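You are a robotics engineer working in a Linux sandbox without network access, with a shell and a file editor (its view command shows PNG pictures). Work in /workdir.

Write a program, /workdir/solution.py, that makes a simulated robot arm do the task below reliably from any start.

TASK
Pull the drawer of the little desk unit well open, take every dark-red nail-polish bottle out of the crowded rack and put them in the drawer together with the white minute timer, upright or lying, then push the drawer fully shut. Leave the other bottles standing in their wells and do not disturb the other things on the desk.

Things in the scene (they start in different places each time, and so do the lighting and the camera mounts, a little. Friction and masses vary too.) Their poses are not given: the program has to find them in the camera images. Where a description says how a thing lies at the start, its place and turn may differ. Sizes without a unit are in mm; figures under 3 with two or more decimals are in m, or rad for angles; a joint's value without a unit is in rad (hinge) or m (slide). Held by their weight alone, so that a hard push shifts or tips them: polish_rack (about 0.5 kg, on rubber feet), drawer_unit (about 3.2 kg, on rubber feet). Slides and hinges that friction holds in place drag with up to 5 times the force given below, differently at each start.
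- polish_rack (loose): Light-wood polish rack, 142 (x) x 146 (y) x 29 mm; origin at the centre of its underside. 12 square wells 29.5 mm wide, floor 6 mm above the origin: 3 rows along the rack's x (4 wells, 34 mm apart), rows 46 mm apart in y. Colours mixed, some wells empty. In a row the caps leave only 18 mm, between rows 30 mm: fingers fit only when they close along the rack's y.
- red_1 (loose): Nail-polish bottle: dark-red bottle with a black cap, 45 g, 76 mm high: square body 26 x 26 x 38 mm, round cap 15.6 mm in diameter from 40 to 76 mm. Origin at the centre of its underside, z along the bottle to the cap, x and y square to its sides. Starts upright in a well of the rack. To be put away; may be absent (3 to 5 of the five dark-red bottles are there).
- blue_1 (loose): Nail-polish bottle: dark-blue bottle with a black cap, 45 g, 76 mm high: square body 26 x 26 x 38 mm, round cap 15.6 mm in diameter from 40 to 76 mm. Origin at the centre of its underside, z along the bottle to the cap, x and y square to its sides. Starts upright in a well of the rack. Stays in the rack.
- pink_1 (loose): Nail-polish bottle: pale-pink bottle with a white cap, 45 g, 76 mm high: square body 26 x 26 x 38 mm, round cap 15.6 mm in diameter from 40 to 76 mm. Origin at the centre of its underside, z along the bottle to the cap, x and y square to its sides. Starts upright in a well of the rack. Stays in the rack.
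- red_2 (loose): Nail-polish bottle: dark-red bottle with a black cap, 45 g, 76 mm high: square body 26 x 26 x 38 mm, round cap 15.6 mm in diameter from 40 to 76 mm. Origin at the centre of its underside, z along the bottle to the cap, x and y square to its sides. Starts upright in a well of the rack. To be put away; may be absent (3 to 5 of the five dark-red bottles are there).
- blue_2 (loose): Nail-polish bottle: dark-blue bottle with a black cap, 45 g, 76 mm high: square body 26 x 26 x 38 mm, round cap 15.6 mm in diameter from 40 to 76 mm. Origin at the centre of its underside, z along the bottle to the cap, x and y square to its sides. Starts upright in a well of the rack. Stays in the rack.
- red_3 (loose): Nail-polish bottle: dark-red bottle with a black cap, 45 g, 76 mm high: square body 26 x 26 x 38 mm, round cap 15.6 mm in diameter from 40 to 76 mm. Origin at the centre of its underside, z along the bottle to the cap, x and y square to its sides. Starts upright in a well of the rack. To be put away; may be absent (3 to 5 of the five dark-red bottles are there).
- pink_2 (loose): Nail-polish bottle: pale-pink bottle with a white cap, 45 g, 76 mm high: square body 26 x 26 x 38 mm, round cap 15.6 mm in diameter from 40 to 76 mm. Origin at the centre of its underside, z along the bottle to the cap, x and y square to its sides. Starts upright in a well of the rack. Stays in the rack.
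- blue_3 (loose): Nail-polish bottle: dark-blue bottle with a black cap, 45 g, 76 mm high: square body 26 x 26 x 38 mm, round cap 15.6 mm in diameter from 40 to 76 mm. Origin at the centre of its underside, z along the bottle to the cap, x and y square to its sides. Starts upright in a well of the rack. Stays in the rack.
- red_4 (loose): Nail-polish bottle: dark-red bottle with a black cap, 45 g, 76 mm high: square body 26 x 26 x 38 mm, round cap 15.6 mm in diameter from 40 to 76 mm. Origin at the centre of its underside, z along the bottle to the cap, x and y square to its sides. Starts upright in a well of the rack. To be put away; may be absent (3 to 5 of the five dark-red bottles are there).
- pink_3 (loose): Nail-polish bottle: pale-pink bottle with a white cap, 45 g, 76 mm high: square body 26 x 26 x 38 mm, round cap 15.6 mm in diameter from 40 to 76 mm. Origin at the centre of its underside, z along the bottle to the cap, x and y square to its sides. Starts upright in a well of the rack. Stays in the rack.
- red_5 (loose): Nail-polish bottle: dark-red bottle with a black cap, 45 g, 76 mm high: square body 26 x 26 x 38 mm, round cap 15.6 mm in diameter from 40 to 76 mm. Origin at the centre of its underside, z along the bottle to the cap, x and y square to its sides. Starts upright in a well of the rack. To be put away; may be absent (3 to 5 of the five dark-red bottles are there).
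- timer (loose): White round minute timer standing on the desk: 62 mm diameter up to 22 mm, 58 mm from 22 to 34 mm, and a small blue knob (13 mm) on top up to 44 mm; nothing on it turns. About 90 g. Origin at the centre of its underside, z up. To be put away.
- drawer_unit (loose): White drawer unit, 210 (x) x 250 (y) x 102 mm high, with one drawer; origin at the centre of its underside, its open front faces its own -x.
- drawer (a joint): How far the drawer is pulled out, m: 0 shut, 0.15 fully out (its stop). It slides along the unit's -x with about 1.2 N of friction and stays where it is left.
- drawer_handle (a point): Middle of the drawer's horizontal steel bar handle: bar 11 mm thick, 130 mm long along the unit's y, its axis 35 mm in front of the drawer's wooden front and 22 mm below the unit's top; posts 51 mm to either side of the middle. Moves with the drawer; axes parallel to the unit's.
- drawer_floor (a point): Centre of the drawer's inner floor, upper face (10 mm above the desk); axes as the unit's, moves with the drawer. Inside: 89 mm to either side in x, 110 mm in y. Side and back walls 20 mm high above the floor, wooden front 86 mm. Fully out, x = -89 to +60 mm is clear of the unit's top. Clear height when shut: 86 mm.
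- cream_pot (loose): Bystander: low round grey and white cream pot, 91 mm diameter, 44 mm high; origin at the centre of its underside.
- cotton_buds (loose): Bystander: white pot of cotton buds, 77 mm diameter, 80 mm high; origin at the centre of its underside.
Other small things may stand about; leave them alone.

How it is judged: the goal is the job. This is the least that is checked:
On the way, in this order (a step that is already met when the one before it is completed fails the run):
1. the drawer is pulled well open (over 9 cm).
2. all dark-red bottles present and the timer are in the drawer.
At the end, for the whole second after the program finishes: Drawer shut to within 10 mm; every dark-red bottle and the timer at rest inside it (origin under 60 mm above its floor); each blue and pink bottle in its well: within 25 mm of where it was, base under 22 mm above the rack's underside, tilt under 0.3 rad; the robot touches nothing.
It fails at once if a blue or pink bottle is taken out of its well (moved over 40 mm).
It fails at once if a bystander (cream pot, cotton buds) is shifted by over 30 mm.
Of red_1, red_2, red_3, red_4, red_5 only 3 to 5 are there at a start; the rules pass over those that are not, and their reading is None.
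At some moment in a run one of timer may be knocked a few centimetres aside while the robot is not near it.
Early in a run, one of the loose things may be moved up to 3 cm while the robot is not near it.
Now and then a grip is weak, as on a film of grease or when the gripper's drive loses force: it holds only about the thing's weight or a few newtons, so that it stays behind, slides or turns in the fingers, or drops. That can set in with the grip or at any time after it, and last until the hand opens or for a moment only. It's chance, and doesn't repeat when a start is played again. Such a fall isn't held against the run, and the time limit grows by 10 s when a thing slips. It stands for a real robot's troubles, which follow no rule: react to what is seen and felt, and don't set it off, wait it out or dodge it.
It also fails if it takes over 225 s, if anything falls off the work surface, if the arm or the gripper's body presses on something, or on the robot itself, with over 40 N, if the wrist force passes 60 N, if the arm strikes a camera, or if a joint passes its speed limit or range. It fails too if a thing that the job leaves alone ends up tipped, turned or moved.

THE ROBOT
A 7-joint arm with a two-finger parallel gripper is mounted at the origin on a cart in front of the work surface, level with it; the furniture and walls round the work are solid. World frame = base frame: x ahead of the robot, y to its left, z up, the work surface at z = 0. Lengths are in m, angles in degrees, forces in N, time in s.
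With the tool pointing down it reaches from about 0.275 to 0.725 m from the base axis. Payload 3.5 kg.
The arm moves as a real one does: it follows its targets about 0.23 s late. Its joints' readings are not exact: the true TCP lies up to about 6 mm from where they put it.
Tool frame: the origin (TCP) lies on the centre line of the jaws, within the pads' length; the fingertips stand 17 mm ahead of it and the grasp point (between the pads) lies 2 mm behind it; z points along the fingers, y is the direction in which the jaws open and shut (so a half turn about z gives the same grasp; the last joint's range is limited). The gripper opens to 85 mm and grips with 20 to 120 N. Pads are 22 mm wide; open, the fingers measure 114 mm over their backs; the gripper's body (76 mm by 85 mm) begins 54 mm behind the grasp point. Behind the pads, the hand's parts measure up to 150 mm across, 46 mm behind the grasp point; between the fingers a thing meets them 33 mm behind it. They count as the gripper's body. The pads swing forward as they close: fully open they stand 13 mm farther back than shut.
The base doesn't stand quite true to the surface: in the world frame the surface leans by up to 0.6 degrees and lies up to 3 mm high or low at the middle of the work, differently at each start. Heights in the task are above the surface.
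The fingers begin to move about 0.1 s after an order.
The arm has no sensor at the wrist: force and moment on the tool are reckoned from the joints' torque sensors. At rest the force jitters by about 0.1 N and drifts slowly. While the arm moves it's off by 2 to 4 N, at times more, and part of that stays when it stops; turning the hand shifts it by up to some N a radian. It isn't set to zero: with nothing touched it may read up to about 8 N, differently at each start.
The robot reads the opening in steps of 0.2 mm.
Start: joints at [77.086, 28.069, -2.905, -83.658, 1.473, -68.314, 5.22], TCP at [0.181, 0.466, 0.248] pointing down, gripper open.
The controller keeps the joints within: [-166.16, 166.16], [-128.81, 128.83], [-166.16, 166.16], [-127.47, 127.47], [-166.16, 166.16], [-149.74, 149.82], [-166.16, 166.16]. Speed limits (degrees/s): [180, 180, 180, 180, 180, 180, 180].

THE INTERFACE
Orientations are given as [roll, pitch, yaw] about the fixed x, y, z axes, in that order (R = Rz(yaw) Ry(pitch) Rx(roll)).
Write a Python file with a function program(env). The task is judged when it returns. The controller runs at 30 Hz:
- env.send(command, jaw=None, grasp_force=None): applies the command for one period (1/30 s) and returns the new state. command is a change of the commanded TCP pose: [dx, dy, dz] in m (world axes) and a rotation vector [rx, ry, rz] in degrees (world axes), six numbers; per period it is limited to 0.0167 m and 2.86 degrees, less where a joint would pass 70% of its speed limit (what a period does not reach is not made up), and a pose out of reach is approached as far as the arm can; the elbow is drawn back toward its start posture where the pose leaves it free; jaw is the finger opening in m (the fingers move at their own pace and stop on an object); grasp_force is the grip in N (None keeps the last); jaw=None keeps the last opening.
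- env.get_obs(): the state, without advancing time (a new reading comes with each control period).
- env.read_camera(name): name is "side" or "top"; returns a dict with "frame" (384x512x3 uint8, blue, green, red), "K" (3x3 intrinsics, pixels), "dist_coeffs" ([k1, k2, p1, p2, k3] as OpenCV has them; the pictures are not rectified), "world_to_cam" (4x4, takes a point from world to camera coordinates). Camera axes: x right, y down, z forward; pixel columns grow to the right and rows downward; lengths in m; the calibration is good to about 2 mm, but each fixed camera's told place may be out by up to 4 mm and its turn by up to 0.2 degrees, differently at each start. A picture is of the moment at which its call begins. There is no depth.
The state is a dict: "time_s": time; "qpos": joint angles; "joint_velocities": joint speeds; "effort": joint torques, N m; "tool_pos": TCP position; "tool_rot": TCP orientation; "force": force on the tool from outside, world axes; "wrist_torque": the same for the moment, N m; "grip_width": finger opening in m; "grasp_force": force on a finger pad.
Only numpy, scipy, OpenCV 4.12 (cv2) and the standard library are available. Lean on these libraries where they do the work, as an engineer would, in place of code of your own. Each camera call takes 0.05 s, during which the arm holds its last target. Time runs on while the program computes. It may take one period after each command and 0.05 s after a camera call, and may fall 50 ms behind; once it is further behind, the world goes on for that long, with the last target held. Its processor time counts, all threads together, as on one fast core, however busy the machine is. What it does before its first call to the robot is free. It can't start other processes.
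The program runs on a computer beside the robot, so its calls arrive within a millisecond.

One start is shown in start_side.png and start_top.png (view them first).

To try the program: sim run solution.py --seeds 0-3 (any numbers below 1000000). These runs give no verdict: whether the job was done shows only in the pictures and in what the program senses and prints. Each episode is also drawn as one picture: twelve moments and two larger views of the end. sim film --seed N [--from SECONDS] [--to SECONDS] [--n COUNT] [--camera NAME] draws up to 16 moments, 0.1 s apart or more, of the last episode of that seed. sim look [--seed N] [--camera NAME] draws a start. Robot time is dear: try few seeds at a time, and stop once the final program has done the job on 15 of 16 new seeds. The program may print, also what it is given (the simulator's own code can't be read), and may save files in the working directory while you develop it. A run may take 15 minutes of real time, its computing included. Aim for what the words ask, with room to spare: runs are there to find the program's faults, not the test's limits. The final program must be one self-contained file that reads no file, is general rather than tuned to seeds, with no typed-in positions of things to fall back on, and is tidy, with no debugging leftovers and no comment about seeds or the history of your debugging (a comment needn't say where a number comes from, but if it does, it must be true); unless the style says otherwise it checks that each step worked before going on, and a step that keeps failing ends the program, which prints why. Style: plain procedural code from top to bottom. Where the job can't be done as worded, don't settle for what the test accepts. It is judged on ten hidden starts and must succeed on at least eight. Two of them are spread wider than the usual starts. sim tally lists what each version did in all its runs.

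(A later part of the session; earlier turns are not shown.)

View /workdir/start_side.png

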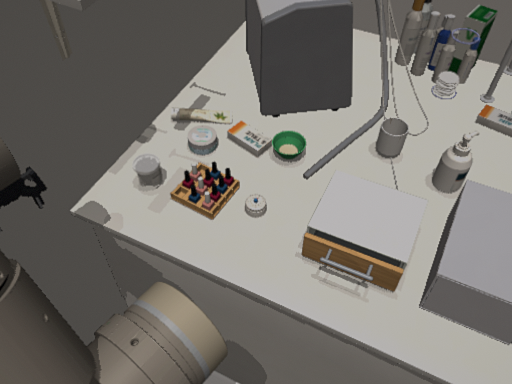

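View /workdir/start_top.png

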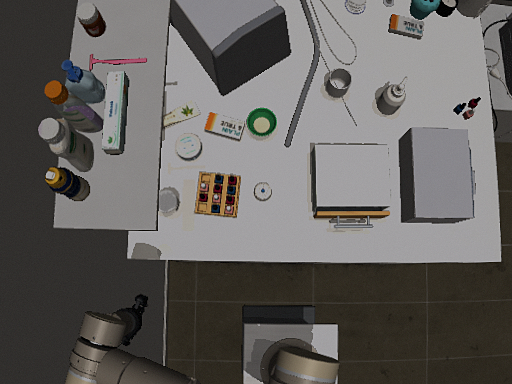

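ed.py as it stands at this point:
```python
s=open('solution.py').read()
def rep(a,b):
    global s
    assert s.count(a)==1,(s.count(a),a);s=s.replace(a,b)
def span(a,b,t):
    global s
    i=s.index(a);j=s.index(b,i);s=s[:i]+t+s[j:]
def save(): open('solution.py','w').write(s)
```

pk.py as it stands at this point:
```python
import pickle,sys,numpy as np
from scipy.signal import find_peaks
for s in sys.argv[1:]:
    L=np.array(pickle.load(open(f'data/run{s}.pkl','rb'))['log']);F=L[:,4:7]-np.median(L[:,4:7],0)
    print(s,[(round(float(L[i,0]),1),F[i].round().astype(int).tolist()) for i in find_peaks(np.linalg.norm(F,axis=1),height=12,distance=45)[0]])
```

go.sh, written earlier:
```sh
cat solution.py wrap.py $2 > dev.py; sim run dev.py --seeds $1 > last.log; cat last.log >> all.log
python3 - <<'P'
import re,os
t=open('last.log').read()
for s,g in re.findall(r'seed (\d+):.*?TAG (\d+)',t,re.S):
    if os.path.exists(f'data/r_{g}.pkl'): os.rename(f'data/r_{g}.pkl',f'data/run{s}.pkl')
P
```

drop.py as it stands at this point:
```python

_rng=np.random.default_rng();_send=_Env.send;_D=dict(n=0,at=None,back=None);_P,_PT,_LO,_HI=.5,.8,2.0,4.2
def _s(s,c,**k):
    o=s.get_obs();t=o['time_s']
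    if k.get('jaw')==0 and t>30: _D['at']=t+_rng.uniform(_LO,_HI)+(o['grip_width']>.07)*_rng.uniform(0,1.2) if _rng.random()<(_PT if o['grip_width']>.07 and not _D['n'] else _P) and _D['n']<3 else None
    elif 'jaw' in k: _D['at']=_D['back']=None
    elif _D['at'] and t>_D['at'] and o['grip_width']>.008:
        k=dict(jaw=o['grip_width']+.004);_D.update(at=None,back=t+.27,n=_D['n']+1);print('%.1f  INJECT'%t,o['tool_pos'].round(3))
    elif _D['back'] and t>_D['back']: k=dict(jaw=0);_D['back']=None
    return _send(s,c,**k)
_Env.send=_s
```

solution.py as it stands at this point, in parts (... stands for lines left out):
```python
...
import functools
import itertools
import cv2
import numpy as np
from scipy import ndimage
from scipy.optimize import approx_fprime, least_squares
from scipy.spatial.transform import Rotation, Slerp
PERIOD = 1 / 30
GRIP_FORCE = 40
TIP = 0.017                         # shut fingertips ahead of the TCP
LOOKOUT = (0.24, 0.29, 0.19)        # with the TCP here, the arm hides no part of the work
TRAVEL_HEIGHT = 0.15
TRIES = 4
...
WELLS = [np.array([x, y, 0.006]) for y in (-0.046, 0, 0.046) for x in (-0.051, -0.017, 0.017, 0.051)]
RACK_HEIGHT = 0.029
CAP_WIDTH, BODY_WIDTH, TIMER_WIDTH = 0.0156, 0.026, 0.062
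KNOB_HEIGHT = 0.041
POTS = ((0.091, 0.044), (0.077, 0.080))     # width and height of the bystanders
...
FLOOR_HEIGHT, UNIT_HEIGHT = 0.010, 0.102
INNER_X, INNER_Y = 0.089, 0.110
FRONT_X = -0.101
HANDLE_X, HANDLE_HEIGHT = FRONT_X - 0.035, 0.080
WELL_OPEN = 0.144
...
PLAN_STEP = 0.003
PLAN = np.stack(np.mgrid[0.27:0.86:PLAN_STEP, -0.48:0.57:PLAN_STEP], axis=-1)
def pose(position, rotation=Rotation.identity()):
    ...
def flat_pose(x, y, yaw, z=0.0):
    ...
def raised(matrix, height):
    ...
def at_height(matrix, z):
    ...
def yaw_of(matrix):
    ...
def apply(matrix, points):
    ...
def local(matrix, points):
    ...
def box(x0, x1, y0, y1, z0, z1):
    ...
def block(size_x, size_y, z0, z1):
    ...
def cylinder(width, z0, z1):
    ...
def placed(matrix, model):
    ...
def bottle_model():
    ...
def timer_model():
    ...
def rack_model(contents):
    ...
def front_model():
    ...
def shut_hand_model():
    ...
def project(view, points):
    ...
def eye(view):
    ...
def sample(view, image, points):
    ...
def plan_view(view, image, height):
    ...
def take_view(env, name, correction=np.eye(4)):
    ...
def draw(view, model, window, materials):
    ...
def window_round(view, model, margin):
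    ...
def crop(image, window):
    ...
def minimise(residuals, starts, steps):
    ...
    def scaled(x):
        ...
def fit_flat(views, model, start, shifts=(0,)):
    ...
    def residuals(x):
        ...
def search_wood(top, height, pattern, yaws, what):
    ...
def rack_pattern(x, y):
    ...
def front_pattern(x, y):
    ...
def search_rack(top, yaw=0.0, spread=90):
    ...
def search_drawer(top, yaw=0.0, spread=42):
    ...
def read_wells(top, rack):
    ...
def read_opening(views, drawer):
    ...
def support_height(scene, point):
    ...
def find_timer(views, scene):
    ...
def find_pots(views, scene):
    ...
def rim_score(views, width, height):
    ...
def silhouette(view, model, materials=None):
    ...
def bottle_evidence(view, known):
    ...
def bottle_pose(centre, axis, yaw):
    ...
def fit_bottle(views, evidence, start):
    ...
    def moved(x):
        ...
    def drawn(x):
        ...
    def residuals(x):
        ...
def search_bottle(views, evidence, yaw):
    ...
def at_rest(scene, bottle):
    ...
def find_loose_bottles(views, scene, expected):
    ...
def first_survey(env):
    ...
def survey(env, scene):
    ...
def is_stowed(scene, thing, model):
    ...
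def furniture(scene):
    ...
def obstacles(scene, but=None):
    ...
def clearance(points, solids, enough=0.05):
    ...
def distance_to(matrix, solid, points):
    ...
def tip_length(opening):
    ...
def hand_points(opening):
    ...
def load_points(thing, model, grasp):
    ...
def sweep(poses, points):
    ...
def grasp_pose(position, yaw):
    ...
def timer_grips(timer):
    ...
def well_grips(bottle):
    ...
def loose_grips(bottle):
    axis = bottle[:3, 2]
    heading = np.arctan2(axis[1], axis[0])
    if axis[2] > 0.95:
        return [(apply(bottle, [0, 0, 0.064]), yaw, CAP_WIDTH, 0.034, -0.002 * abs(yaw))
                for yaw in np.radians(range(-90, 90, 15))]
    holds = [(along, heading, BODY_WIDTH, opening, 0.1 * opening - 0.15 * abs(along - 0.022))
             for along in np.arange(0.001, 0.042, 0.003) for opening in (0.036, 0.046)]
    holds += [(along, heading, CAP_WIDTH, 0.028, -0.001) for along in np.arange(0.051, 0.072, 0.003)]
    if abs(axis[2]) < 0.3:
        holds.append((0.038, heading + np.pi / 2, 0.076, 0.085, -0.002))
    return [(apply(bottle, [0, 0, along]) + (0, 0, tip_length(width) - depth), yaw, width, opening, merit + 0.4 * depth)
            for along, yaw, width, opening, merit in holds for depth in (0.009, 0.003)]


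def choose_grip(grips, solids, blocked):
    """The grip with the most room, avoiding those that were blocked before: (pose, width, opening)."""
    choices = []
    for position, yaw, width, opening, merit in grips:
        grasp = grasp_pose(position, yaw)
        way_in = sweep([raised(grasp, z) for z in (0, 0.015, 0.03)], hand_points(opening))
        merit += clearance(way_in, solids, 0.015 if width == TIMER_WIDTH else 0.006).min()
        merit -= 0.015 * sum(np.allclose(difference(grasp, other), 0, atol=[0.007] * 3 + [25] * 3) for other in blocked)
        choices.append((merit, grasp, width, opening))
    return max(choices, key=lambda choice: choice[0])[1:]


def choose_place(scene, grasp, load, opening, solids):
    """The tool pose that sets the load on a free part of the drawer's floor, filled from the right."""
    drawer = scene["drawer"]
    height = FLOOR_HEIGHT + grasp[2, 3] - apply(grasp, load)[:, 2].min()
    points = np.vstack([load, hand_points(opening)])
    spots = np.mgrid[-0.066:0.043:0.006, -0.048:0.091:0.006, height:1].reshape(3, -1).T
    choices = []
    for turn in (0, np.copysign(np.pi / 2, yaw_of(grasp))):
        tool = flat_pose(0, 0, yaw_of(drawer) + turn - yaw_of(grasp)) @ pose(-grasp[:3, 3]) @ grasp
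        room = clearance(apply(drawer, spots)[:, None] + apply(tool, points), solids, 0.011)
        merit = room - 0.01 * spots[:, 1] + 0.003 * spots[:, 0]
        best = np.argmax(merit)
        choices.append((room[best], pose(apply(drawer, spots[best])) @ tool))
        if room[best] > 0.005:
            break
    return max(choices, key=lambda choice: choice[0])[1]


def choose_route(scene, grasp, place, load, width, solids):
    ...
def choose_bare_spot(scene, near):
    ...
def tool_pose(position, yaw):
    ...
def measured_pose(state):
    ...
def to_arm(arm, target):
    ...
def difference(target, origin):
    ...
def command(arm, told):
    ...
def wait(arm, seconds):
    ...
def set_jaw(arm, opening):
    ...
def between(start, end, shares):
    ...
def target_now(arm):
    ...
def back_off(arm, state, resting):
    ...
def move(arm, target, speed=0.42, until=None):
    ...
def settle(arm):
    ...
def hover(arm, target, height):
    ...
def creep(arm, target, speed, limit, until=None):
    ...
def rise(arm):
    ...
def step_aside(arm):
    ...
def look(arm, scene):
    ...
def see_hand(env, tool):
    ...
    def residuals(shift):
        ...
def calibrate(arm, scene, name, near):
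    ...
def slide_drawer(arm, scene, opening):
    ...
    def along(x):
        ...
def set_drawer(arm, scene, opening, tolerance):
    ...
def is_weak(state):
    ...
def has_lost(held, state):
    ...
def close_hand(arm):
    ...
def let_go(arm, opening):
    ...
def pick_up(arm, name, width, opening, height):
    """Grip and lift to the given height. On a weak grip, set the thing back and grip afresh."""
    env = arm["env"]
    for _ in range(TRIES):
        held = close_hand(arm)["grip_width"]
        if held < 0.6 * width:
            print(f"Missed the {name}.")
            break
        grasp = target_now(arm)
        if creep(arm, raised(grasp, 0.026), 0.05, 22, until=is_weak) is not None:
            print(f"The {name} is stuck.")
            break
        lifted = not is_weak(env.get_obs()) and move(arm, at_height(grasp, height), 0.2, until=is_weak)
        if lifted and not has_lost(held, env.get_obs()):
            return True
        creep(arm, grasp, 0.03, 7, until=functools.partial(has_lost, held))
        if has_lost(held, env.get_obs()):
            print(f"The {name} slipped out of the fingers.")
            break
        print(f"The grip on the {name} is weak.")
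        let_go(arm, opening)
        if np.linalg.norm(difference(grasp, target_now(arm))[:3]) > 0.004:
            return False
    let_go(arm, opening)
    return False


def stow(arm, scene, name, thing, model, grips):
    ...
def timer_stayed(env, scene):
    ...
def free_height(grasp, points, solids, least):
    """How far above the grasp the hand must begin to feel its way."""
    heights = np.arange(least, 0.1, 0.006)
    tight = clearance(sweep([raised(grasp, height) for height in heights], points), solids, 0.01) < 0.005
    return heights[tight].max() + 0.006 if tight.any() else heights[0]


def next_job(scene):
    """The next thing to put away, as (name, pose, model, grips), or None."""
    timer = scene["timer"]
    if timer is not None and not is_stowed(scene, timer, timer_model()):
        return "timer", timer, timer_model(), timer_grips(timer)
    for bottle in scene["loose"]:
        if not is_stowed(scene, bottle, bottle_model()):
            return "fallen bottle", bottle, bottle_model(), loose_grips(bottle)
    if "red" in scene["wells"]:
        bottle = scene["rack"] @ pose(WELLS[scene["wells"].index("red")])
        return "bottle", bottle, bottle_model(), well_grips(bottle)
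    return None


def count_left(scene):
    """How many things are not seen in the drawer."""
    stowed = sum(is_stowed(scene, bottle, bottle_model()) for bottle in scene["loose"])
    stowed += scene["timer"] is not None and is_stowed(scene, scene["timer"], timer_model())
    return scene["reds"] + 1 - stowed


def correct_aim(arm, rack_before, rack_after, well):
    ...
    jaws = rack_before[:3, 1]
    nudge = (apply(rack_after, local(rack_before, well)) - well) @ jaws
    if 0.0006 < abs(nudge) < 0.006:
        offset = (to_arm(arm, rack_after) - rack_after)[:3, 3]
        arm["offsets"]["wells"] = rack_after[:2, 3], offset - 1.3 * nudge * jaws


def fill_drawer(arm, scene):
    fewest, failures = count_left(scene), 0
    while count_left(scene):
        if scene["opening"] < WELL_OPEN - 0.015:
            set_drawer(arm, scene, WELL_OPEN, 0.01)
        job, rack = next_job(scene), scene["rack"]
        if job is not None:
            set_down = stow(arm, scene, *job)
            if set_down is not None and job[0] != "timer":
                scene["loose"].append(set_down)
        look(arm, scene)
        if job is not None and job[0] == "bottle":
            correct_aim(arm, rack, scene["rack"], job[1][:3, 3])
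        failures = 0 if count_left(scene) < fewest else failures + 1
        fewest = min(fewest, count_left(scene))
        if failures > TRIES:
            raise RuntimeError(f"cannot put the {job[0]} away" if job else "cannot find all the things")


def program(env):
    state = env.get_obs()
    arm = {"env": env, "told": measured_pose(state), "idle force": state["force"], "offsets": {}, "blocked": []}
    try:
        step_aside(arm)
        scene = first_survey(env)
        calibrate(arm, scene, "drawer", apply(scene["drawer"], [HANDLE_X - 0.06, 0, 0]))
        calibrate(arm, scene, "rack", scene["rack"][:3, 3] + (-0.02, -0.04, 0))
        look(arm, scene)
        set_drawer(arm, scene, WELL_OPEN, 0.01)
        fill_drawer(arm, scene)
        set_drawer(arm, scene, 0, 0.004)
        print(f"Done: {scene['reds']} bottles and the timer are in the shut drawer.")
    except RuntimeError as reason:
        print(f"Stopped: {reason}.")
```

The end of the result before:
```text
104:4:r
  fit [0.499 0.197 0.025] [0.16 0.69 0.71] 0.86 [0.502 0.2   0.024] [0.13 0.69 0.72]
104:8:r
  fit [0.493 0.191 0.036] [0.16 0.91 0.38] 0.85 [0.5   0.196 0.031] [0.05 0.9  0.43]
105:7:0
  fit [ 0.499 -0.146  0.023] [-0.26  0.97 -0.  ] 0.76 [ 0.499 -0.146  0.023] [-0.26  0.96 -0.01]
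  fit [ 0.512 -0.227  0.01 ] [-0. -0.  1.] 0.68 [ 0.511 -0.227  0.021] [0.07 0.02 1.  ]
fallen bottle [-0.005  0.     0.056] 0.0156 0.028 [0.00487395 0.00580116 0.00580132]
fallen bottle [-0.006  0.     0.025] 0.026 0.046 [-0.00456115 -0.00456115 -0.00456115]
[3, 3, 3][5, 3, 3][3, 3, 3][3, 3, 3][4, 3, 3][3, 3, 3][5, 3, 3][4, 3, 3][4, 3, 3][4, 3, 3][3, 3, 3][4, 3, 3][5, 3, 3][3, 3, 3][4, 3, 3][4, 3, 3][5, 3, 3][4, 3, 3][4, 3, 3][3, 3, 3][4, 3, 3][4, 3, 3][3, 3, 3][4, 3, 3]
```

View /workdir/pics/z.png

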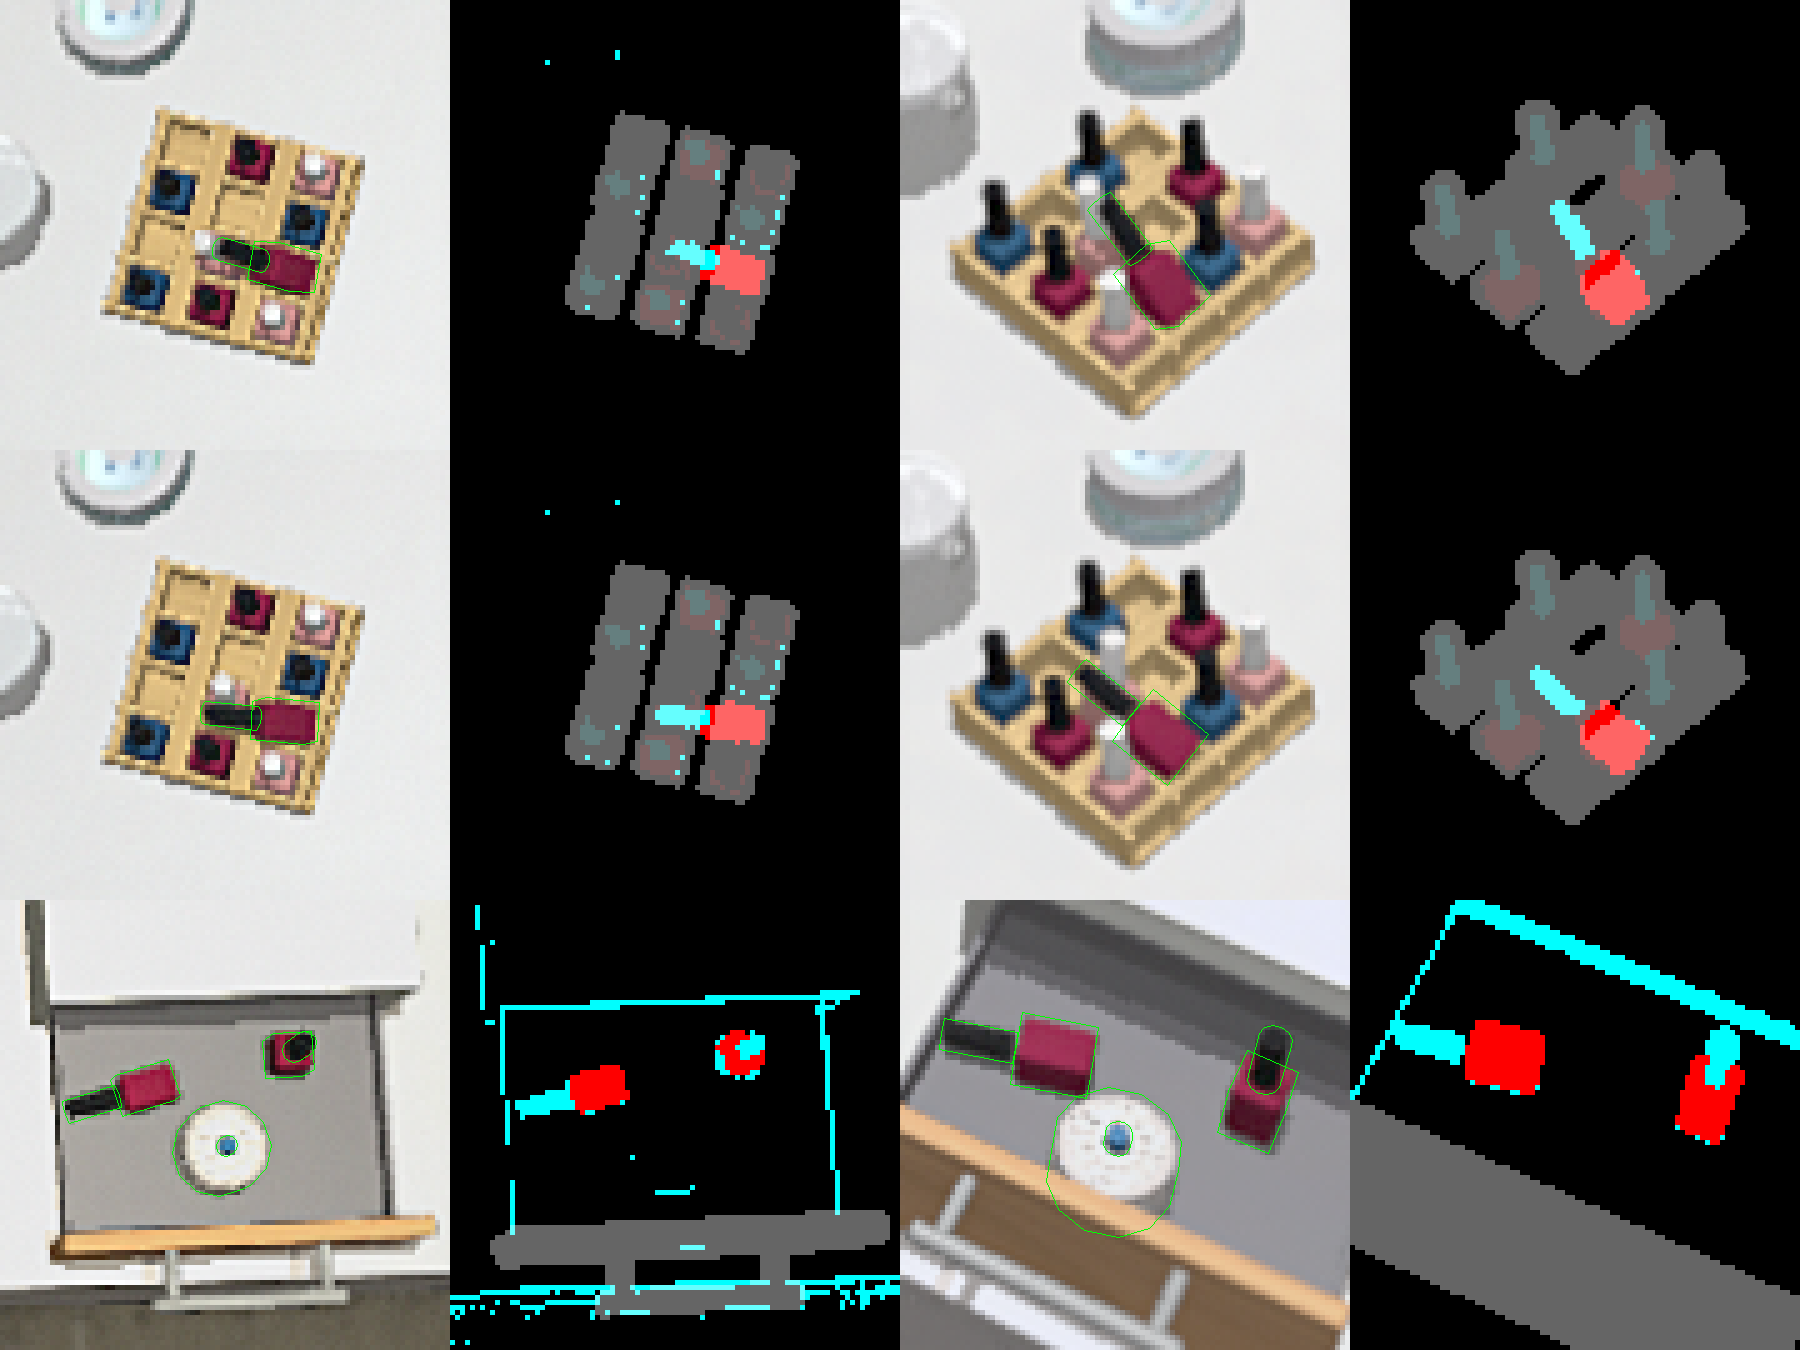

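```bash
cd /workdir; export OPENBLAS_NUM_THREADS=1; python3 - <<'E'
from ed import *
rep('''        merit += clearance(way_in, solids, 0.015 if width == TIMER_WIDTH else 0.006).min()
''','')
span("    choices = []\n    for position, yaw, width","def choose_place",'''    positions, yaws, widths, openings, merits = zip(*grips)
    grasps = [grasp_pose(position, yaw) for position, yaw in zip(positions, yaws)]
    ways_in = [sweep([raised(grasp, z) for z in (0, 0.01, 0.025)], hand_points(opening)).reshape(-1, 3)
               for grasp, opening in zip(grasps, openings)]
    room = clearance(np.array(ways_in), solids, 0.015 if widths[0] == TIMER_WIDTH else 0.006)
    repeats = [sum(np.allclose(grasp[:3], other[:3], atol=[0.4, 0.4, 0.4, 0.007]) for other in blocked)
               for grasp in grasps]
    best = np.argmax(merits + 3 * room - 0.025 * np.array(repeats))
    return grasps[best], widths[best], openings[best]


''')
span("    return [(apply(bottle, [0, 0, along])","def choose_grip",'''    return [(apply(bottle, [0, 0, along]) + (0, 0, tip_length(width) - depth), yaw + skew, width, opening,
             merit + 0.5 * depth - 0.01 * abs(skew))
            for along, yaw, width, opening, merit in holds for depth in (0.009, 0.003) for skew in (-0.2, 0, 0.2)]


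''')
rep("if held < 0.6 * width:","if not 0.6 * width < held < width + 0.012:")
span("def next_job","def count_left",'''def jobs_left(scene):
    """The things in sight that are still to be put away, as (name, pose, model, grips)."""
    jobs = []
    if scene["timer"] is not None and not is_stowed(scene, scene["timer"], timer_model()):
        jobs.append(("timer", scene["timer"], timer_model(), timer_grips(scene["timer"])))
    jobs += [("fallen bottle", bottle, bottle_model(), loose_grips(bottle))
             for bottle in scene["loose"] if not is_stowed(scene, bottle, bottle_model())]
    in_rack = [scene["rack"] @ pose(well) for well, colour in zip(WELLS, scene["wells"]) if colour == "red"]
    return jobs + [("bottle", bottle, bottle_model(), well_grips(bottle)) for bottle in in_rack]


''')
span("def fill_drawer","def program",'''def fill_drawer(arm, scene):
    """Put away all that is in sight. Returns how many things could be seen neither in the drawer nor outside it."""
    fewest, failures = count_left(scene), 0
    while count_left(scene):
        if scene["opening"] < WELL_OPEN - 0.015:
            set_drawer(arm, scene, WELL_OPEN, 0.01)
        jobs, rack = jobs_left(scene), scene["rack"]
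        if not jobs:
            if failures > 2:
                break
            look(arm, scene)
        elif failures > TRIES + 1:
            raise RuntimeError(f"cannot put the {jobs[0][0]} away")
        else:
            # After two failures turn to another thing: taking it away may make room.
            name, thing, model, grips = jobs[failures // 2 % len(jobs)]
            set_down = stow(arm, scene, name, thing, model, grips)
            if set_down is not None and name != "timer":
                scene["loose"].append(set_down)
            look(arm, scene)
            if name == "bottle" and set_down is not None:
                correct_aim(arm, rack, scene["rack"], thing[:3, 3])
        failures = 0 if count_left(scene) < fewest else failures + 1
        fewest = min(fewest, count_left(scene))
    return count_left(scene)


''')
rep("        fill_drawer(arm, scene)\n","        unseen = fill_drawer(arm, scene)\n")
rep('''        print(f"Done: {scene['reds']} bottles and the timer are in the shut drawer.")
    except RuntimeError as reason:
        print(f"Stopped: {reason}.")
''','''    except RuntimeError as reason:
        print(f"Stopped: {reason}.")
        return
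    if unseen:
        print(f"Not confirmed: the drawer is shut, but {unseen} of the things could not be seen anywhere.")
    else:
        print(f"Done: {scene['reds']} bottles and the timer are in the shut drawer.")
''')
save()
E
sed -i 's/=.5,.8,2.0,4.2/=.6,.4,1.7,3.6/' drop.py
sh go.sh 104-106,108 drop.py; grep -v -e TAG -e cal last.log | sed -E 's/ unit \[[^]]*\] [-0-9.]+//' | cut -c1-260; python3 pk.py 104 105 106 108
```

```text
seed 104: ran (168.42 s, 9.12 s of it while the program computed)
  peaks (forces smoothed over 0.04 s; joint_speed as a share of its limit): {'wrist_N': 23.3, 'joint_speed': 0.69}
  printed:
    3.6 S rack [528.3, 249.0] -15.1 prbprperbebe open 15.5 T [33.0, 237.0, 0.0] B []
    8.7   contact [-0.5 -0.  14.9]
    15.5   contact [-0.4 -0.8 16.1]
    20.4 S rack [528.0, 249.0] -15.1 prbprperbebe open 15.5 T [32.8, 237.1, 0.0] B []
    34.0 S rack [528.0, 249.0] -15.1 prbprperbebe open 145.5 T [99.1, 274.4, 0.0] B []
    46.3   stow timer -> [0.0, -42.0, 10.0]
    50.2 S rack [528.0, 249.0] -15.1 prbprperbebe open 145.0 T [0.5, -42.5, 10.0] B []
    56.8  INJECT [0.499 0.152 0.171]
    The bottle fell on the way.
    57.4   stow bottle -> None
    60.2 S rack [528.1, 248.6] -15.1 pebprperbebe open 145.0 T [0.4, -42.4, 10.0] B [[-39.5, 208.0, 13.0, [-0.24, -0.97, 0.0]]]
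    67.2  INJECT [ 0.476 -0.009  0.075]
    The fallen bottle fell on the way.
    67.7   stow fallen bottle -> None
    71.1 S rack [528.1, 248.7] -15.1 pebprperbebe open 145.5 T [0.5, -42.5, 10.0] B [[-22.6, 156.0, 22.7, [-0.89, -0.17, -0.41]]]
    77.1  INJECT [0.487 0.259 0.17 ]
    The bottle fell on the way.
    77.7   stow bottle -> None
    80.1 S rack [527.8, 248.6] -15.2 pebpeperbebe open 145.5 T [0.5, -42.5, 10.0] B [[-22.7, 156.0, 22.6, [-0.89, -0.18, -0.41]], [-21.6, 403.4, 6.0]]
    83.3   contact [ 1.2 -1.7 12.3]
    The way down to the fallen bottle is blocked.
    83.3   stow fallen bottle -> None
    85.9 S rack [528.0, 249.0] -15.2 pebpeperbebe open 145.0 T [0.5, -42.5, 10.0] B [[-22.7, 156.0, 22.6, [-0.89, -0.18, -0.42]], [-21.7, 419.9, 2.5, [0.41, -0.02, 0.91]]]
    91.4   contact [0.6 0.1 1.2]
    The grip on the bottle is weak.
    The grip on the bottle is weak.
    101.4   contact [ 0.1 -0.   2.3]
    101.9   stow bottle -> [-60.0, -48.0, 10.0]
    105.7 S rack [528.0, 248.7] -15.3 pebpepeebebe open 144.5 T [-1.2, -42.7, 10.0] B [[-22.8, 155.7, 22.6, [-0.89, -0.17, -0.42]], [-24.1, 420.3, 6.1, [0.54, 0.03, 0.84]], [-59.0, -47.4, 10.0]]
    The grip on the fallen bottle is weak.
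    118.1   stow fallen bottle -> [6.9, 36.0, 48.6, [-0.91, -0.0, -0.42]]
    121.8 S rack [528.0, 248.5] -15.2 pebpepeebebe open 144.5 T [-1.2, -42.0, 10.0] B [[-25.5, 421.0, 6.8, [0.58, 0.06, 0.81]], [-59.1, -46.8, 10.0], [4.9, 47.1, 32.2, [-0.89, -0.13, -0.44]]]
    124.3   contact [-0.1 -0.3  0.7]
    The way down to the fallen bottle is blocked.
    124.3   stow fallen bottle -> None
    127.2 S rack [528.0, 248.5] -15.2 pebpepeebebe open 145.0 T [-1.1, -42.2, 10.0] B [[-26.5, 420.6, 8.3, [0.65, 0.12, 0.75]], [-59.2, -46.8, 10.0], [5.3, 47.3, 30.0, [-0.9, -0.14, -0.4]]]
    Missed the fallen bottle.
    132.2   stow fallen bottle -> None
    135.1 S rack [527.9, 248.4] -15.2 pebpepeebebe open 144.5 T [-1.1, -42.3, 10.0] B [[-26.1, 420.8, 8.0, [0.69, 0.18, 0.71]], [-59.5, -46.9, 10.0], [5.3, 47.2, 30.0, [-0.9, -0.14, -0.4]]]
    Missed the fallen bottle.
    140.2   stow fallen bottle -> None
    143.1 S rack [527.9, 248.4] -15.2 pebpepeebebe open 144.5 T [-1.2, -42.1, 10.0] B [[-26.3, 421.0, 8.0, [0.69, 0.18, 0.71]], [-58.0, -46.6, 10.0], [5.2, 47.4, 30.0, [-0.9, -0.14, -0.4]]]
    Missed the fallen bottle.
    148.1   stow fallen bottle -> None
    151.0 S rack [527.9, 248.5] -15.2 pebpepeebebe open 145.0 T [-1.1, -42.2, 10.0] B [[-26.3, 420.9, 8.0, [0.69, 0.18, 0.71]], [-57.7, -46.5, 10.0], [6.0, 47.5, 28.4, [-0.91, -0.15, -0.38]]]
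    Missed the fallen bottle.
    156.0   stow fallen bottle -> None
    159.0 S rack [527.9, 248.4] -15.2 pebpepeebebe open 145.0 T [-1.2, -42.2, 10.0] B [[-26.2, 420.8, 8.0, [0.69, 0.18, 0.71]], [-57.8, -46.5, 10.0], [5.9, 47.4, 28.4, [-0.91, -0.15, -0.38]]]
    Missed the fallen bottle.
    164.1   stow fallen bottle -> None
    167.1 S rack [527.8, 248.4] -15.2 pebpepeebebe open 144.5 T [-1.1, -42.4, 10.0] B [[-25.9, 420.7, 8.0, [0.69, 0.18, 0.71]], [-59.6, -46.8, 10.0], [6.0, 47.2, 28.4, [-0.91, -0.15, -0.38]]]
    Stopped: cannot put the fallen bottle away.
seed 105: ran (174.85 s, 8.02 s of it while the program computed)
  peaks (forces smoothed over 0.04 s; joint_speed as a share of its limit): {'wrist_N': 23.13, 'joint_speed': 0.7}
  printed:
    3.2 S rack [512.5, 185.4] 0.7 ppbrberrbpre open 11.5 T [9.1, 200.6, 0.0] B []
    7.8   contact [-0.5 -0.1 19.8]
    14.7   contact [-0.  -0.2 14.7]
    19.7 S rack [512.5, 185.4] 0.7 ppbrberrbpre open 11.5 T [9.1, 200.5, 0.0] B []
    33.6 S rack [512.5, 185.4] 0.7 ppbrberrbpre open 144.5 T [141.5, 200.3, 0.0] B []
    46.5   stow timer -> [-0.0, -42.0, 10.0]
    50.5 S rack [512.5, 185.4] 0.7 ppbrberrbpre open 144.5 T [-41.8, -15.6, 10.0] B []
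    The grip on the bottle is weak.
    58.0  INJECT [0.565 0.141 0.13 ]
    The bottle slipped out of the fingers.
    59.0   stow bottle -> None
    61.7 S rack [512.4, 185.2] 0.5 ppbrberrbpre open 144.5 T [-41.8, -15.6, 10.0] B []
    68.0  INJECT [0.566 0.141 0.17 ]
    The bottle fell on the way.
    68.6   stow bottle -> None
    71.4 S rack [512.9, 185.7] 0.8 ppbeberrbpre open 144.5 T [-41.8, -15.6, 10.0] B [[86.4, 306.6, 43.0, [-0.35, 0.93, 0.07]]]
    77.7  INJECT [0.531 0.185 0.172]
    The bottle fell on the way.
    78.2   stow bottle -> None
    80.9 S rack [513.1, 185.7] 0.9 ppbebeerbpre open 144.5 T [-41.8, -15.6, 10.0] B [[90.1, 307.0, 36.7, [-0.4, 0.91, 0.12]], [50.2, 352.0, 40.7, [-0.34, 0.94, 0.07]]]
    92.5   contact [0.1 0.  2. ]
    93.1   stow fallen bottle -> [24.4, 43.0, 23.0, [-0.98, 0.2, 0.07]]
    96.9 S rack [513.1, 185.5] 0.8 ppbebeerbpre open 144.5 T [-41.8, -15.6, 10.0] B [[89.9, 306.8, 36.9, [-0.4, 0.91, 0.09]], [17.6, 51.9, 23.0, [-0.99, -0.13, -0.0]]]
    107.2   contact [ 0.6 -0.6 18.7]
    107.7   stow fallen bottle -> [-18.2, 89.0, 23.0, [0.2, 0.98, 0.09]]
    112.0 S rack [512.7, 185.6] 0.7 ppbebeerbpre open 144.5 T [-41.7, -15.6, 10.0] B [[17.8, 52.7, 23.0, [-0.99, -0.15, 0.0]], [-11.5, 71.4, 18.4, [-0.05, 0.97, 0.23]]]
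    122.2   stow fallen bottle -> [-43.4, 24.1, 22.7, [0.19, 0.95, 0.23]]
    125.9 S rack [512.7, 185.6] 0.8 ppbebeerbpre open 144.5 T [-41.8, -16.8, 10.0] B [[23.2, 51.8, 13.7, [-0.82, -0.1, -0.57]], [-34.3, 25.7, 10.0, [-0.07, 0.9, 0.43]]]
    138.4   stow bottle -> [24.0, -48.0, 10.0]
    142.5 S rack [512.6, 185.5] 0.7 ppbebeeebpre open 144.5 T [-41.9, -16.7, 10.0] B [[17.8, 48.7, 11.7, [-0.62, -0.08, -0.78]], [-15.3, 36.9, -8.3, [-0.4, 0.56, 0.72]], [29.1, -46.8, 10.0]]
    154.8   stow bottle -> [24.0, 6.0, 10.0]
    158.6 S rack [512.3, 185.0] 0.4 ppbebeeebpee open 144.5 T [-41.8, -16.8, 10.0] B [[2.3, 45.4, 21.2, [-0.21, -0.06, -0.97]], [-5.1, 40.1, -13.1, [-0.54, 0.45, 0.71]], [28.7, -46.9, 10.0], [28.6, 6.3, 10.0]]
    169.0   contact [-4.6 -1.1 -0.1]
    173.5 S rack [512.3, 185.0] 0.4 ppbebeeebpee open 1.5 T None B []
    Done: 4 bottles and the timer are in the shut drawer.
seed 106: ran (210.34 s, 10.84 s of it while the program computed)
  peaks (forces smoothed over 0.04 s; joint_speed as a share of its limit): {'wrist_N': 40.29, 'joint_speed': 0.66}
  printed:
    3.7 S rack [524.3, 295.9] -1.0 prebprprbrbe open 8.5 T [-104.7, 334.5, 0.0] B []
    9.1   contact [-0.5 -0.4 13.8]
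    16.0   contact [ 0.5  0.4 16.2]
    20.8 S rack [524.3, 295.9] -1.0 prebprprbrbe open 9.0 T [-104.1, 334.6, 0.0] B []
    34.3 S rack [524.3, 295.8] -1.1 prebprprbrbe open 144.5 T [30.8, 334.7, 0.0] B []
    46.7   stow timer -> [0.0, -42.0, 10.0]
    50.8 S rack [524.1, 295.6] -1.2 prebprprbrbe open 144.5 T [-1.4, -77.2, 10.0] B []
    62.4   stow bottle -> [-54.0, -48.0, 10.0]
    66.2 S rack [524.0, 295.6] -1.3 peebprprbrbe open 144.5 T [-1.6, -77.3, 10.0] B [[-49.0, -46.7, 10.0]]
    73.3  INJECT [0.529 0.17  0.17 ]
    The bottle fell on the way.
    73.8   stow bottle -> None
    77.1 S rack [524.0, 295.4] -1.2 peebpeprbrbe open 144.5 T [-1.7, -77.8, 10.0] B [[-49.8, -47.0, 10.0], [-42.2, 223.0, 13.0, [0.07, -1.0, -0.0]]]
    88.4   stow fallen bottle -> [22.0, 0.0, 23.0, [-1.0, -0.0, -0.0]]
    92.4 S rack [524.0, 295.4] -1.2 peebpeprbrbe open 144.5 T [-1.6, -77.3, 10.0] B [[-49.9, -46.4, 10.0], [23.4, 3.0, 23.0, [-1.0, -0.04, -0.0]]]
    98.8  INJECT [0.58  0.289 0.169]
    The bottle fell on the way.
    99.3   stow bottle -> None
    102.5 S rack [524.2, 295.4] -1.2 peebpepebrbe open 145.0 T [-1.6, -77.3, 10.0] B [[-49.6, -46.4, 10.0], [23.5, 3.8, 23.0, [-1.0, -0.06, 0.0]], [-3.5, 446.6, 38.2, [-0.2, 0.98, -0.07]]]
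    113.9   contact [-0.3 -0.3  7.2]
    114.4   stow fallen bottle -> [-1.5, 52.8, 25.5, [0.2, 0.98, -0.07]]
    118.3 S rack [524.4, 294.7] -1.7 peebpepebrbe open 144.5 T [-1.5, -77.7, 10.0] B [[-50.4, -46.9, 10.0], [24.6, 4.1, 23.0, [-1.0, -0.08, -0.0]], [3.0, 51.8, 23.0, [0.03, 1.0, 0.0]]]
    130.7   stow bottle -> [-42.0, 30.0, 10.0]
    134.5 S rack [524.3, 293.9] -1.5 peebpepebebe open 144.0 T [-1.7, -77.2, 10.0] B [[-49.7, -46.8, 10.0], [24.1, 4.3, 23.0, [-1.0, -0.09, 0.0]], [5.5, 53.4, 17.3, [-0.01, 0.97, 0.26]], [-37.8, 30.1, 10.0]]
    142.4  INJECT [ 0.563 -0.076  0.05 ]
    142.8   contact [-0.4 -0.1 12.7]
    143.4   stow fallen bottle -> [0.0, 53.3, 22.6, [0.0, 0.97, 0.26]]
    147.6 S rack [524.3, 293.9] -1.4 peebpepebebe open 144.0 T [-1.6, -77.1, 10.0] B [[-49.7, -46.8, 10.0], [25.0, 5.3, 23.0, [-0.99, -0.1, 0.0]], [0.4, 52.0, 15.5, [-0.02, 0.96, 0.29]], [-37.9, 30.3, 10.0]]
    151.8   contact [ 0.3 -1.1 14.6]
    The way down to the fallen bottle is blocked.
    151.8   stow fallen bottle -> None
    155.7 S rack [524.2, 293.9] -1.5 peebpepebebe open 144.0 T [-1.5, -76.4, 10.0] B [[-49.3, -46.2, 10.0], [22.5, 5.9, 27.6, [-0.97, -0.11, -0.23]], [-3.1, 58.5, 19.3, [-0.03, 0.96, 0.29]], [-37.8, 30.7, 10.0]]
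    165.2   stow fallen bottle -> [0.0, 53.6, 22.5, [-0.0, 0.96, 0.29]]
    169.0 S rack [524.3, 293.9] -1.4 peebpepebebe open 144.0 T [-1.5, -77.0, 10.0] B [[-50.0, -46.9, 10.0], [22.6, 5.3, 27.6, [-0.97, -0.11, -0.23]], [0.6, 56.5, 18.0, [-0.03, 0.96, 0.29]], [-37.3, 30.0, 10.0]]
    178.5   stow fallen bottle -> [0.0, 53.6, 22.4, [0.0, 0.96, 0.29]]
    182.2 S rack [524.2, 293.8] -1.5 peebpepebebe open 144.0 T [-1.5, -76.7, 10.0] B [[-49.2, -46.4, 10.0], [22.5, 5.6, 27.6, [-0.97, -0.11, -0.23]], [0.6, 57.3, 17.2, [-0.03, 0.96, 0.29]], [-37.1, 30.3, 10.0]]
    191.7   stow fallen bottle -> [0.0, 53.7, 22.4, [0.0, 0.96, 0.29]]
    195.6 S rack [524.3, 293.9] -1.4 peebpepebebe open 144.0 T [-1.5, -76.7, 10.0] B [[-49.4, -46.6, 10.0], [22.6, 5.7, 27.6, [-0.97, -0.11, -0.23]], [0.4, 57.2, 17.5, [-0.04, 0.95, 0.29]], [-36.9, 30.3, 10.0]]
    205.0   stow fallen bottle -> [-0.0, 53.7, 22.4, [0.0, 0.96, 0.29]]
    209.0 S rack [524.3, 293.9] -1.5 peebpepebebe open 144.0 T [-1.5, -76.6, 10.0] B [[-48.8, -46.5, 10.0], [22.6, 5.7, 27.6, [-0.97, -0.11, -0.23]], [0.4, 57.1, 17.5, [-0.04, 0.95, 0.3]], [-37.3, 30.3, 10.0]]
    Stopped: cannot put the fallen bottle away.
seed 108: ran (158.05 s, 11.08 s of it while the program computed)
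  peaks (forces smoothed over 0.04 s; joint_speed as a share of its limit): {'wrist_N': 23.27, 'joint_speed': 0.69}
  printed:
    3.3 S rack [517.9, 274.9] -6.0 brrepebbrrpe open 10.5 T [57.0, 371.5, 0.0] B []
    8.6   contact [-0.5 -0.2 16.2]
    15.5   contact [ 0.3  0.1 16.4]
    20.4 S rack [517.9, 274.9] -5.9 brrepebbrrpe open 10.5 T [57.0, 371.4, 0.0] B []
    34.8 S rack [517.9, 274.9] -6.0 brrepebbrrpe open 144.5 T [218.5, 340.4, 0.0] B []
    The grip on the timer is weak.
    52.6   stow timer -> [12.0, -42.0, 10.0]
    56.8 S rack [518.1, 275.0] -5.9 brrepebbrrpe open 144.5 T [10.9, -40.7, 10.0] B []
    68.4   stow bottle -> [-48.0, -48.0, 10.0]
    72.5 S rack [517.9, 274.9] -6.0 berepebbrrpe open 144.5 T [10.8, -40.7, 10.0] B [[-45.7, -47.8, 10.0]]
    79.4   contact [-0.1 -0.4  1.1]
    The grip on the bottle is weak.
    86.3   contact [-0.3 -0.3  1.4]
    86.9   stow bottle -> [24.0, 18.0, 10.0]
    90.8 S rack [518.2, 275.2] -5.8 beeepebbrrpe open 144.5 T [12.2, -41.3, 10.0] B [[-46.0, -47.8, 10.0], [26.4, 17.5, 10.0]]
    96.3  INJECT [0.467 0.322 0.117]
    The bottle slipped out of the fingers.
    97.4   stow bottle -> None
    100.0 S rack [517.8, 275.3] -6.0 beeepebbrrpe open 144.5 T [10.8, -40.8, 10.0] B [[-46.5, -47.7, 10.0], [26.6, 17.5, 10.0]]
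    112.7   stow bottle -> [-30.0, 6.0, 10.0]
    116.9 S rack [517.6, 275.0] -5.9 beeepebberpe open 144.5 T [10.8, -40.8, 10.0] B [[-46.9, -47.4, 10.0], [26.7, 18.0, 10.0]]
    129.3   stow bottle -> [24.0, 66.0, 10.0]
    133.9 S rack [517.7, 274.9] -6.0 beeepebbeepe open 144.5 T [12.2, -41.2, 10.0] B [[-46.3, -47.6, 10.0], [26.5, 17.9, 10.0], [24.8, 66.0, 10.0]]
    136.3 S rack [517.7, 274.9] -6.0 beeepebbeepe open 144.5 T [10.8, -40.8, 10.0] B [[-46.6, -47.6, 10.0], [27.1, 17.8, 10.0], [25.1, 66.1, 10.0]]
    138.8 S rack [517.8, 274.9] -6.0 beeepebbeepe open 144.5 T [10.8, -40.8, 10.0] B [[-46.6, -47.4, 10.0], [27.7, 17.6, 10.0], [25.5, 66.1, 10.0]]
    141.5 S rack [517.7, 274.9] -6.0 beeepebbeepe open 144.5 T [10.7, -40.7, 10.0] B [[-45.9, -47.6, 10.0], [27.5, 17.6, 10.0], [25.3, 66.0, 10.0]]
    152.1   contact [-5.2 -1.3 -0.1]
    156.6 S rack [517.7, 274.9] -6.0 beeepebbeepe open 0.5 T None B []
    Not confirmed: the drawer is shut, but 1 of the things could not be seen anywhere.
seed 104 drawn, picture: /workdir/pics/film_53_104.png
seed 105 drawn, picture: /workdir/pics/film_53_105.png
seed 106 drawn, picture: /workdir/pics/film_53_106.png
seed 108 drawn, picture: /workdir/pics/film_53_108.png
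4 run
104 [(8.8, [-3, 4, 24]), (15.5, [-4, 2, 20]), (39.7, [-3, 2, 12]), (101.4, [-1, 3, 18]), (124.4, [-2, 0, 17])]
105 [(7.9, [-2, 4, 21]), (14.8, [-7, 5, 26]), (39.6, [0, -3, 18]), (107.2, [-1, -9, 10]), (169.1, [-20, 9, 9])]
106 [(9.3, [-5, 5, 23]), (16.0, [-6, 2, 19]), (40.1, [0, -2, 12]), (87.9, [-2, 0, 12]), (107.0, [-13, 5, 43]), (114.0, [-2, 2, 21]), (139.7, [0, 1, 14]), (142.9, [-2, 4, 41]), (160.8, [-1, 1, 15]), (174.1, [-1, 2, 15]), (187.3, [-2, 1, 15]), (200.6, [-2, 0, 15])]
108 [(8.7, [-3, 5, 24]), (15.6, [-5, 2, 20]), (41.0, [-8, 3, 30]), (44.0, [-4, 2, 33]), (79.4, [-4, -1, 16]), (86.4, [-2, 1, 16]), (152.2, [-20, 5, 13])]
```

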